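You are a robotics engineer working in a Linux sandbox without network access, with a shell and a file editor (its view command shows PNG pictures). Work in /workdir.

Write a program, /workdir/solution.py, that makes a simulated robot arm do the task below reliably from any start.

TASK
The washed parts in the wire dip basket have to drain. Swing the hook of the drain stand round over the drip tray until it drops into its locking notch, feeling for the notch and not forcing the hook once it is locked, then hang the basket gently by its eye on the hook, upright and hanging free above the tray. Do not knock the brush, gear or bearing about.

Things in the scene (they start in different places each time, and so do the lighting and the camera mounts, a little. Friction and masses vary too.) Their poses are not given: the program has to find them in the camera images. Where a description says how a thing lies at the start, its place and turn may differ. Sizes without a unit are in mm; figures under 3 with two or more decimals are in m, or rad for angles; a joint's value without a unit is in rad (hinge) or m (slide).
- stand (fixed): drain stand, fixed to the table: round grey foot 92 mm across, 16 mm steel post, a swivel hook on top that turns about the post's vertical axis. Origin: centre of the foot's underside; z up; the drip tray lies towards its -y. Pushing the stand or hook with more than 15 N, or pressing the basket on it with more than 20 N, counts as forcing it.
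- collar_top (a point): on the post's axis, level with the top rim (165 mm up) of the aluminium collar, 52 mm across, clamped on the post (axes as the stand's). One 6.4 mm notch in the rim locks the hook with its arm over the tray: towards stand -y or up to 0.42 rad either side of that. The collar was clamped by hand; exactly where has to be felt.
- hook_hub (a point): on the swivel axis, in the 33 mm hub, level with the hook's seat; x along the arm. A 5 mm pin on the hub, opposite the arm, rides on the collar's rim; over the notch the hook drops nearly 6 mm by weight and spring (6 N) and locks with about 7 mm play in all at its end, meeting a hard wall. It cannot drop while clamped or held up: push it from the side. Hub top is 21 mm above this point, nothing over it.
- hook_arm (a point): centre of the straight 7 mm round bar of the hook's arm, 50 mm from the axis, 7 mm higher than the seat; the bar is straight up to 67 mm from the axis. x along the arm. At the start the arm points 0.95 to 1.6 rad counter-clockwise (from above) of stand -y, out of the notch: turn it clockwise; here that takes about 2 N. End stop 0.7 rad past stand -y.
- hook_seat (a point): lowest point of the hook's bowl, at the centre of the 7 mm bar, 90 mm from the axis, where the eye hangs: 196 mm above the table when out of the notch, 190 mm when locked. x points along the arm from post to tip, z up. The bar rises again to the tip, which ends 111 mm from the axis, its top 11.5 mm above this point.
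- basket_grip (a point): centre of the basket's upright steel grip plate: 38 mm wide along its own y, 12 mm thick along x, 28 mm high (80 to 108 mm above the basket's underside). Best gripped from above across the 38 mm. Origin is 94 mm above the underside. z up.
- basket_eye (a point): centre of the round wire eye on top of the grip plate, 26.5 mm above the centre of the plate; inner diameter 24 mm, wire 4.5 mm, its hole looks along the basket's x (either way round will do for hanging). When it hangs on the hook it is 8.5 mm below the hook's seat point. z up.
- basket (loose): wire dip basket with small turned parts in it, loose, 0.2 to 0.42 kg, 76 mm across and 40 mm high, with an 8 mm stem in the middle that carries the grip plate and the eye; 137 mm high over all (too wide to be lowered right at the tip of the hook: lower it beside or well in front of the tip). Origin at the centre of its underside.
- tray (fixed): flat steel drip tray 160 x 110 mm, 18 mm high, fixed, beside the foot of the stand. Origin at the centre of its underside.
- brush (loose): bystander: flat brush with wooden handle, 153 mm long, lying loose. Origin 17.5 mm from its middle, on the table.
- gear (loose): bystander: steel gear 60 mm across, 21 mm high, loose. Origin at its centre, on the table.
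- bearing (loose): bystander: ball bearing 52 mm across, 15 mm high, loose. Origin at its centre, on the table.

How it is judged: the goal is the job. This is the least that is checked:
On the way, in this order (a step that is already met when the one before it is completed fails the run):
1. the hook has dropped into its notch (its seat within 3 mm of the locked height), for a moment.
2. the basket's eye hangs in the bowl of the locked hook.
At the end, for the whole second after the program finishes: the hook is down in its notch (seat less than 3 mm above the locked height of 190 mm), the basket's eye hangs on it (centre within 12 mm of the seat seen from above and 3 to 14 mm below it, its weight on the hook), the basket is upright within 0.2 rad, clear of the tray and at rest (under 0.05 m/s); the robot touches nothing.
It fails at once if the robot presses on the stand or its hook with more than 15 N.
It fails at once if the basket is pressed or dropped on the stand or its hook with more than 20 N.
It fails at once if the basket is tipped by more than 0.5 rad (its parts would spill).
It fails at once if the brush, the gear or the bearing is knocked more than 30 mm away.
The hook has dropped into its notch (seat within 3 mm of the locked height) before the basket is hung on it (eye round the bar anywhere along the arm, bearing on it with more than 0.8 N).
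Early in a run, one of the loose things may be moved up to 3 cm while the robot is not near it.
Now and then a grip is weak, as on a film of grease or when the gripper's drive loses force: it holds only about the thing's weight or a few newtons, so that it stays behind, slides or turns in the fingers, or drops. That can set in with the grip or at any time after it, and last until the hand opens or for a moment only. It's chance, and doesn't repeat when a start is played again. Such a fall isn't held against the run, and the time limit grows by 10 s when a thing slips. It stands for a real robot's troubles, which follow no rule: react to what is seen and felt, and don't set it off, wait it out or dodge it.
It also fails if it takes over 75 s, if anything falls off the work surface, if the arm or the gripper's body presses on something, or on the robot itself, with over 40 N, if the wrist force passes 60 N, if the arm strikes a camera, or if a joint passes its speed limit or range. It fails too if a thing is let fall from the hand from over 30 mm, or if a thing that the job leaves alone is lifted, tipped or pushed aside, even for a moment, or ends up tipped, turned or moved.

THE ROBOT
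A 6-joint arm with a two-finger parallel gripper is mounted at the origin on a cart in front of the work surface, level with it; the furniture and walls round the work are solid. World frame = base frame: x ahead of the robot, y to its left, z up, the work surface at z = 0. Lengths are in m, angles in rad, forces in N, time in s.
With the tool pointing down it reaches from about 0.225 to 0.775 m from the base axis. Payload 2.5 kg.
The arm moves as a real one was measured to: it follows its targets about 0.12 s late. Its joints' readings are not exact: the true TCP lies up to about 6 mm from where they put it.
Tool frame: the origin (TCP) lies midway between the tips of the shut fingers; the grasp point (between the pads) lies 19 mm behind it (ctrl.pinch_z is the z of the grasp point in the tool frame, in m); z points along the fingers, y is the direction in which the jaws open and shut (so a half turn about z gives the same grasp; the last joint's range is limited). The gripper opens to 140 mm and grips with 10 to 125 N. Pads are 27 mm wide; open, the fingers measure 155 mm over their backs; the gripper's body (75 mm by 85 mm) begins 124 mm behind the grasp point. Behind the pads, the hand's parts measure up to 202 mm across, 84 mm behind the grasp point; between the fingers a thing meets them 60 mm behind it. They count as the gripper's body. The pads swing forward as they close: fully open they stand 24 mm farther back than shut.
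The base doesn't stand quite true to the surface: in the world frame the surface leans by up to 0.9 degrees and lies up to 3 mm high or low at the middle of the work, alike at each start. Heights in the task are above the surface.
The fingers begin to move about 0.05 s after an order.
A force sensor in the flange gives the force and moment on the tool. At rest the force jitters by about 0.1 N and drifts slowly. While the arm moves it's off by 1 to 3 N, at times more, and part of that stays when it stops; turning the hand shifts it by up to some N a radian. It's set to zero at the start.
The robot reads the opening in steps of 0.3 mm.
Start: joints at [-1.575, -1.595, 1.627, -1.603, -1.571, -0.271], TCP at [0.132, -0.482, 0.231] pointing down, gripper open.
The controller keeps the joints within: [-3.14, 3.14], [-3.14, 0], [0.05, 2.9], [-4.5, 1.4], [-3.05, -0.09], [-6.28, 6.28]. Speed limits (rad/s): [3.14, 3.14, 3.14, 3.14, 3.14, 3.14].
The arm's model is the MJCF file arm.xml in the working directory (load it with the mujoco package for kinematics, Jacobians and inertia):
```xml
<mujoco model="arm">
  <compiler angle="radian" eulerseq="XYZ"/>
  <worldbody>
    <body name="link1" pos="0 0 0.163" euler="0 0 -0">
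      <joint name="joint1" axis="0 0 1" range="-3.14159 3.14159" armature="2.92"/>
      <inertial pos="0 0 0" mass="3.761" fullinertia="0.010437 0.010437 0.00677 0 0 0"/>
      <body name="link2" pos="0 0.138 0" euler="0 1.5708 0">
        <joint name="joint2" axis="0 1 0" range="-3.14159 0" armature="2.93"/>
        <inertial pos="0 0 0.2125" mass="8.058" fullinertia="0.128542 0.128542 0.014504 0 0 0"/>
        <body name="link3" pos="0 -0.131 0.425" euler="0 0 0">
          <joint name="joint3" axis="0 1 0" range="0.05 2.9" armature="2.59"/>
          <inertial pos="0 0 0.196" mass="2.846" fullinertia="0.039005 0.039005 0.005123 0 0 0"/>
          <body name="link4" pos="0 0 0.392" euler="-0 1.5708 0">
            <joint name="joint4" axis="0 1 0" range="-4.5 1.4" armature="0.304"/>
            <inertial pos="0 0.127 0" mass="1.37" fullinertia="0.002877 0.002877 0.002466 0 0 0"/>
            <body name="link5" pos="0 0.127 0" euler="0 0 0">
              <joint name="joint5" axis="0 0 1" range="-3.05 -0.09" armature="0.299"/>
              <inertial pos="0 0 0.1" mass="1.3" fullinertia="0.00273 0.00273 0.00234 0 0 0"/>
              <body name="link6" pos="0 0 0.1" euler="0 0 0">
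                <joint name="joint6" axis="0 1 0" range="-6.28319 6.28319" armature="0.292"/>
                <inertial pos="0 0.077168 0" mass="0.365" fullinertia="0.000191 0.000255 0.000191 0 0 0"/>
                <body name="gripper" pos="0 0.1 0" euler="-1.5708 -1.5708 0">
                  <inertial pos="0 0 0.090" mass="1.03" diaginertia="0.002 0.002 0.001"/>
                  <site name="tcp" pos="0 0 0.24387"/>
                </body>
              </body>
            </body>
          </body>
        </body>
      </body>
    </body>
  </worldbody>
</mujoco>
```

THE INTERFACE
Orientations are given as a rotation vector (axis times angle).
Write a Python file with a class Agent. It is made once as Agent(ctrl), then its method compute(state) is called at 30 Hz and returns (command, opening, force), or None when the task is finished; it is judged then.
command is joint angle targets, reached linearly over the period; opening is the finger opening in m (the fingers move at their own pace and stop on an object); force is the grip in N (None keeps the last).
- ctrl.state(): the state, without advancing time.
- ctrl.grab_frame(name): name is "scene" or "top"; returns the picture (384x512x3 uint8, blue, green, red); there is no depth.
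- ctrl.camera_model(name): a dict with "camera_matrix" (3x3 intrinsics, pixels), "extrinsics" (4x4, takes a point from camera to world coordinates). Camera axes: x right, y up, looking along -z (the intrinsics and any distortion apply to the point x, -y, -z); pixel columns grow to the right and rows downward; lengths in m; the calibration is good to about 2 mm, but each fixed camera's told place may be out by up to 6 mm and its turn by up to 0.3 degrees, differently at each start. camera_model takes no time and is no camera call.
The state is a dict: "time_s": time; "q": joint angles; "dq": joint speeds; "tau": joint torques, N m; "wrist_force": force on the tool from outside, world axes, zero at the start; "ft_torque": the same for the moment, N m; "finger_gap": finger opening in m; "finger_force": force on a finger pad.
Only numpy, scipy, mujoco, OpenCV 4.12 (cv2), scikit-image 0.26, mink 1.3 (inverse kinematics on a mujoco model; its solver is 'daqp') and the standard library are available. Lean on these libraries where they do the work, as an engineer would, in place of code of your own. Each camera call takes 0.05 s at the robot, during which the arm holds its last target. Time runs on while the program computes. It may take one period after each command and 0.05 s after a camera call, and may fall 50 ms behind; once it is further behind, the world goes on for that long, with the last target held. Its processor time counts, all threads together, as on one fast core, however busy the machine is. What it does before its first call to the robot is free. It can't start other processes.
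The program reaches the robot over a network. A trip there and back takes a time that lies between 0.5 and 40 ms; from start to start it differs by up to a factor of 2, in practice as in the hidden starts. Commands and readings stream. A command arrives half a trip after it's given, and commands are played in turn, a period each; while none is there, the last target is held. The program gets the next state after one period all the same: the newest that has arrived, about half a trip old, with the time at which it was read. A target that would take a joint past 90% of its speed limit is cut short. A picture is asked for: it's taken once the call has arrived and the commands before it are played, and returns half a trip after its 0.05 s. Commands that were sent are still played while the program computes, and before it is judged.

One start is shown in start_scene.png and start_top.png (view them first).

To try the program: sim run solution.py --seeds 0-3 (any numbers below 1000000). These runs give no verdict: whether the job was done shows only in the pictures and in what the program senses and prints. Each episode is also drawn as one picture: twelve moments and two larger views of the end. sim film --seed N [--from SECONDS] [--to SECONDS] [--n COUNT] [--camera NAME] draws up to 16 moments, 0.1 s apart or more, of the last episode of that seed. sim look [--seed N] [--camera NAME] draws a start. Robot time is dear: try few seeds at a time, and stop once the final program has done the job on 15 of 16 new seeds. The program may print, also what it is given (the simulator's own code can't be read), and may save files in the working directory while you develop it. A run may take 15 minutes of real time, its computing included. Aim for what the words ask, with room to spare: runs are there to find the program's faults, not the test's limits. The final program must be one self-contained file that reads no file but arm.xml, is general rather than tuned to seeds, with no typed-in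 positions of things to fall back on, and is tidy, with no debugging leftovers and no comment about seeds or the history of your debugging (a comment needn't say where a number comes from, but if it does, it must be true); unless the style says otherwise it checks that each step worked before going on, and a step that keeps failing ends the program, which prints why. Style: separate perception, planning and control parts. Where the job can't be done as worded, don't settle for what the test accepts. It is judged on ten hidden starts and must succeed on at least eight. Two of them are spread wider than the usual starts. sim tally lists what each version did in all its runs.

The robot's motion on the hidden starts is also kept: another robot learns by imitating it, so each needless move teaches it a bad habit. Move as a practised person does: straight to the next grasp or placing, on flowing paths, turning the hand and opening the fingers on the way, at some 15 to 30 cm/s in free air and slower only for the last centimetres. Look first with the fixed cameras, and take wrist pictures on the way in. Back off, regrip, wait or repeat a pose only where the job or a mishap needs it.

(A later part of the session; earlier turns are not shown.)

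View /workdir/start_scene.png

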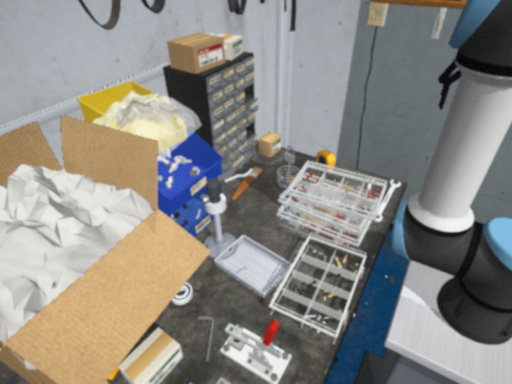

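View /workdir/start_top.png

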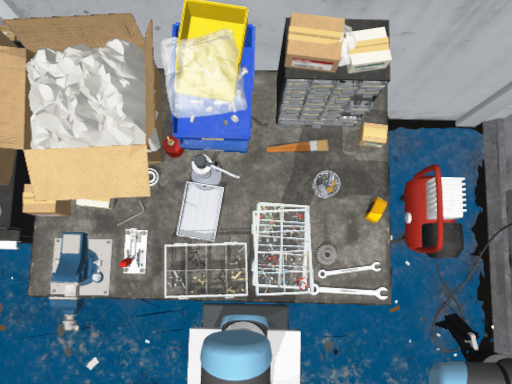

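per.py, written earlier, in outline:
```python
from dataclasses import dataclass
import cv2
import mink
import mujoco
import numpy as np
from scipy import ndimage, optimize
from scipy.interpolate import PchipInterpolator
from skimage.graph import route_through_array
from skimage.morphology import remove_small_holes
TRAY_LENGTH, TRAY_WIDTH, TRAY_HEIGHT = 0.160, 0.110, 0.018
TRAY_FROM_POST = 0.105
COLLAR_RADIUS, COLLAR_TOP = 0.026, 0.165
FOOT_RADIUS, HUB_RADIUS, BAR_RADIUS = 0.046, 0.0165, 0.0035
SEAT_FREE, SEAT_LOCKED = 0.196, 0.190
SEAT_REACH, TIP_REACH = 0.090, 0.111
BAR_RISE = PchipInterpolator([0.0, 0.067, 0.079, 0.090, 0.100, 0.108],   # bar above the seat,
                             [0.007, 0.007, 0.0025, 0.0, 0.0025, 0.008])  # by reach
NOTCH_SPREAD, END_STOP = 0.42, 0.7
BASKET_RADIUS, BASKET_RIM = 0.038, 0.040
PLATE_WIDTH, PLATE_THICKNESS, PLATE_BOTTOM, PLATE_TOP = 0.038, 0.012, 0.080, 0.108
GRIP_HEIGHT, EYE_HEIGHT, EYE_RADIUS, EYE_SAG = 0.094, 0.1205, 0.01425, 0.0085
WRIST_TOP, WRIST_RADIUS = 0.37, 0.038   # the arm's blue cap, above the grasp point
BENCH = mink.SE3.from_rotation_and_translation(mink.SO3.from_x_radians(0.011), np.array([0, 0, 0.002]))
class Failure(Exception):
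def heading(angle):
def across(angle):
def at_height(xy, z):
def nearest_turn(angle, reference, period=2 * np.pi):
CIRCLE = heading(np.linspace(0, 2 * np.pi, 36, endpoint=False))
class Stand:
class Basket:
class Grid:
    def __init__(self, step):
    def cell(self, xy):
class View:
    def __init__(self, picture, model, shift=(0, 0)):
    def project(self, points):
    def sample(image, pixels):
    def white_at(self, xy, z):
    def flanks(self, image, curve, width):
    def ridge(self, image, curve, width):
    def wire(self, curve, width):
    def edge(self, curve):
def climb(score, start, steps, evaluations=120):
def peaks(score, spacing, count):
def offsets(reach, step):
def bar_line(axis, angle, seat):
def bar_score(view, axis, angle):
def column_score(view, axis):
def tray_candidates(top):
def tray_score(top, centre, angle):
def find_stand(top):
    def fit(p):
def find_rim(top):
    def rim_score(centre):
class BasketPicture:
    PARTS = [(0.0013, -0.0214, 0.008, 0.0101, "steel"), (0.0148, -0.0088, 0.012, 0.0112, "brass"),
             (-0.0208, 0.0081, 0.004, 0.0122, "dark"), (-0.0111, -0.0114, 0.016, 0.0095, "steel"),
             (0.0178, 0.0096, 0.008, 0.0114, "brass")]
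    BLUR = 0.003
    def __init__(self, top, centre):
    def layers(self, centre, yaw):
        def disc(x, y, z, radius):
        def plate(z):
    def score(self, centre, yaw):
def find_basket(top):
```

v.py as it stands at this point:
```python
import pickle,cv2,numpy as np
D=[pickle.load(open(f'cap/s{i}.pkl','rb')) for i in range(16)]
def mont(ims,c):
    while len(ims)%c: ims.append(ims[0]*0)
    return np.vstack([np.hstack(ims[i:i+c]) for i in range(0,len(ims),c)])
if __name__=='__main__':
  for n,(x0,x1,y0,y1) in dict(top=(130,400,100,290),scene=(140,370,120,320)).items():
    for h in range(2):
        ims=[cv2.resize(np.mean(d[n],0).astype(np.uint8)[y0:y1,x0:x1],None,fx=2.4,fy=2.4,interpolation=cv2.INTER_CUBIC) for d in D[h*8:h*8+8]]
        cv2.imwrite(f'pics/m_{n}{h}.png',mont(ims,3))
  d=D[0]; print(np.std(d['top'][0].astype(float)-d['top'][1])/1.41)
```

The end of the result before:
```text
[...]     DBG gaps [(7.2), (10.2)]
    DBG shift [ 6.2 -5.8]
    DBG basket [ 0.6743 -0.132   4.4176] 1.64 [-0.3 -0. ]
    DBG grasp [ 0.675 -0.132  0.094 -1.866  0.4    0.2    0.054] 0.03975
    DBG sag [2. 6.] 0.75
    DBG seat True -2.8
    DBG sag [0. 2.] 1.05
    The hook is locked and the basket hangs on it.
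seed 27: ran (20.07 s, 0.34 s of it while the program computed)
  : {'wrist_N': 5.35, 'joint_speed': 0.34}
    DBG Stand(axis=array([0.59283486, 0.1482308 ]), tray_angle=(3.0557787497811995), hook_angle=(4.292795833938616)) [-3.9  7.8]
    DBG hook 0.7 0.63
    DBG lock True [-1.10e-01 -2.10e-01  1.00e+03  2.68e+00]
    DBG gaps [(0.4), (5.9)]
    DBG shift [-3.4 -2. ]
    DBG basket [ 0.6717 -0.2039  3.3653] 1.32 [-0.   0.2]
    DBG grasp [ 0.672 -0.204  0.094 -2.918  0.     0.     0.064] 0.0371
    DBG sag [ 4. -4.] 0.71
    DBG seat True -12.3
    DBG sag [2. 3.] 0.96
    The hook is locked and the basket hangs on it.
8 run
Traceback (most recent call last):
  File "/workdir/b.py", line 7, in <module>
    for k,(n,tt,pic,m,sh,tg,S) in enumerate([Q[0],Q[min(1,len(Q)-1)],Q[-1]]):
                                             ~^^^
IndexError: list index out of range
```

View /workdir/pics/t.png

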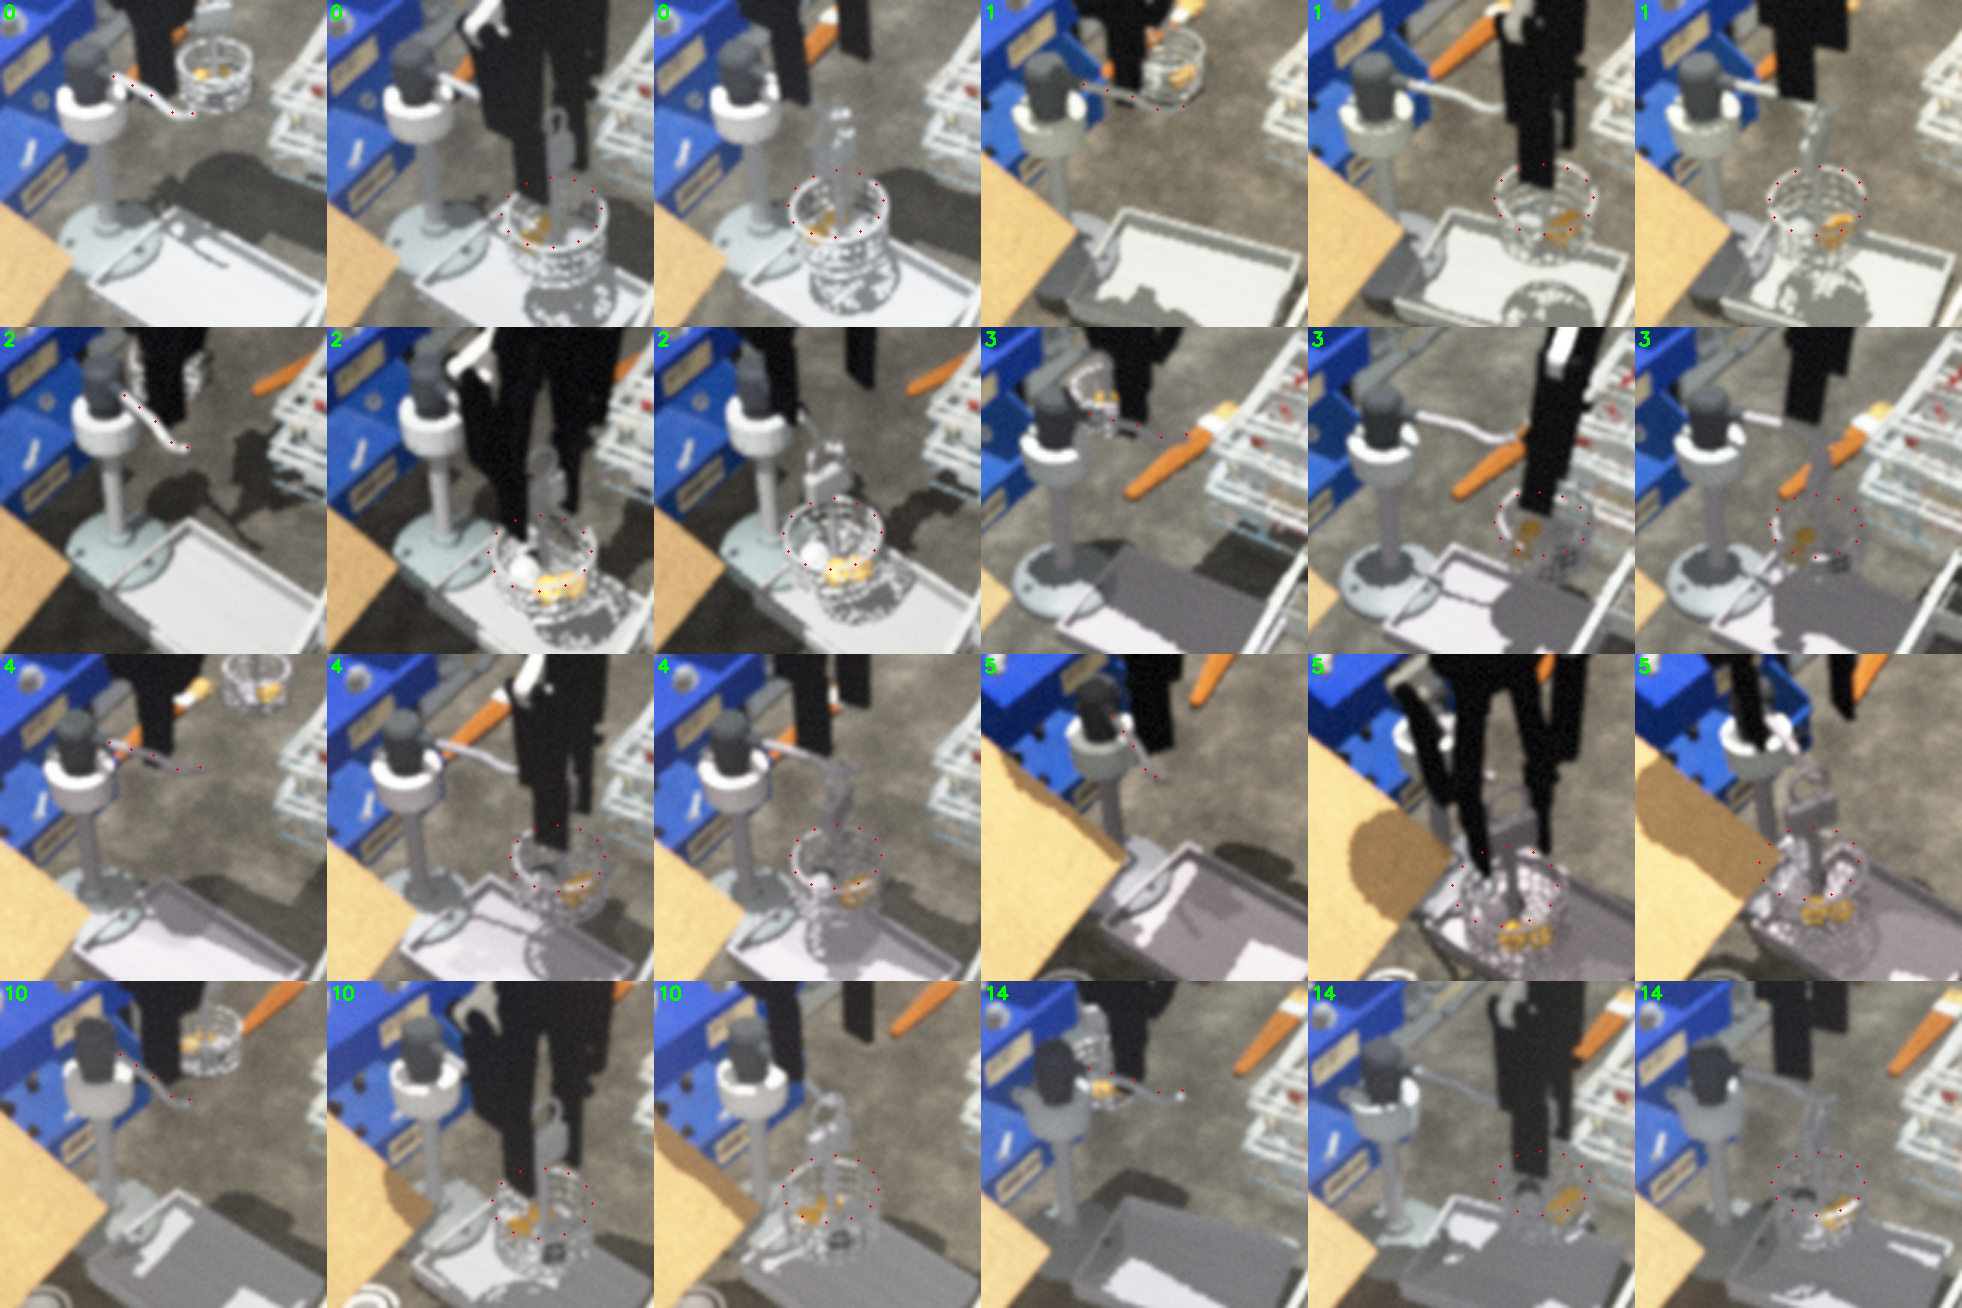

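```bash
cd /workdir; grep 'DBG stand\|drawn' log.txt; cat > t9.py <<'E'
import sys,pickle,io,contextlib
from per import *
from v import mont
ims=[]
for s in sys.argv[1:]:
    L,P,st=pickle.load(open(f'cap/r{s}.pkl','rb'));L=np.array(L);v=View(*P[0][2:4]);S=find_stand(v);c=Clutter(v,S,find_rim(v)[0])
    print(s,[(a.round(2),round(b,2)) for a,b in tray_candidates(v)],L[-1].round(3).tolist())
    g=Grid(.00125);im=v.sample(v.colour,v.project(at_height(g.xy,.05))).clip(0,255).astype(np.uint8)
    im[abs(c.room(c.low,g.xy))<.0007]=0,255,0;im[abs(c.room(c.high,g.xy))<.0007]=0,0,255
    for l in L[::2]: cv2.circle(im,tuple(int(x) for x in g.cell(l[1:3])[::-1]),1,(255,0,255),-1)
    for p in hand_outline(L[L[:,3].argmin(),1:8])+L[L[:,3].argmin(),1:3]: cv2.circle(im,tuple(int(x) for x in g.cell(p)[::-1]),1,(0,255,255),-1)
    ims.append(im[::-1,::-1])
cv2.imwrite('pics/t.png',mont(ims,2))
E
python3 t9.py 21 23 25 26; cp $(ls -t pics/film_*_25.png | head -1) pics/u.png
```

View /workdir/pics/t.png

View /workdir/pics/u.png

```text
    DBG stand [1.45 2.15]
    DBG stand [1.48 1.9 ]
    DBG stand [1.54 2.57]
    DBG stand [1.63 2.87]
    DBG stand [1.43 2.57]
    DBG stand [1.45 2.21]
    DBG stand [1.29 2.62]
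    DBG stand [1.51 2.58]
seed 20 drawn, picture: /workdir/pics/film_34_20.png
seed 21 drawn, picture: /workdir/pics/film_34_21.png
seed 22 drawn, picture: /workdir/pics/film_34_22.png
seed 23 drawn, picture: /workdir/pics/film_34_23.png
seed 24 drawn, picture: /workdir/pics/film_34_24.png
seed 25 drawn, picture: /workdir/pics/film_34_25.png
seed 26 drawn, picture: /workdir/pics/film_34_26.png
seed 27 drawn, picture: /workdir/pics/film_34_27.png
DBG stand [1.48 1.9 ]
DBG rim [0.74 0.09 0.18]
21 [(array([ 0.29, -0.34]), np.float64(1.57)), (array([ 0.52, -0.57]), np.float64(0.0)), (array([ 0.62, -0.36]), np.float64(0.0))] [4.325, 0.678, -0.428, 0.204, -0.659, 0.0, 0.0, 0.0, 0.637, -0.382, 0.03, 11.738, -6.726, 58.196, 30.125, -24.065, -0.0, 35.755]
DBG stand [1.63 2.87]
DBG rim [0.75 0.38 0.33]
23 [(array([ 0.52, -0.57]), np.float64(0.0)), (array([ 0.3 , -0.37]), np.float64(0.0)), (array([0.48, 0.17]), np.float64(2.93))] [17.617, 0.502, 0.15, 0.252, -0.043, -0.48, 0.0, 0.056, 0.502, 0.15, 0.249, -3.638, -0.049, 0.945, -3.19, 2.838, 0.056, 0.0]
DBG stand [1.45 2.21]
DBG rim [0.7  0.39 0.36]
25 [(array([ 0.52, -0.57]), np.float64(0.0)), (array([0.45, 0.1 ]), np.float64(0.0)), (array([ 0.28, -0.34]), np.float64(1.57))] [9.675, 0.506, 0.092, 0.204, -2.061, 0.0, 0.0, 0.0, 0.506, 0.098, 0.204, 0.16, 0.114, 0.499, -0.325, 0.951, 0.0, 0.0]
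DBG stand [1.29 2.62]
DBG rim [0.59 0.3  0.38]
26 [(array([ 0.52, -0.57]), np.float64(0.0)), (array([0.46, 0.1 ]), np.float64(0.0)), (array([0.28, 0.38]), np.float64(1.57))] [16.575, 0.496, 0.1, 0.252, -3.026, 0.4, 0.0, 0.056, 0.496, 0.1, 0.249, -3.171, -0.498, 0.611, -0.351, 0.385, 0.056, 0.0]
```

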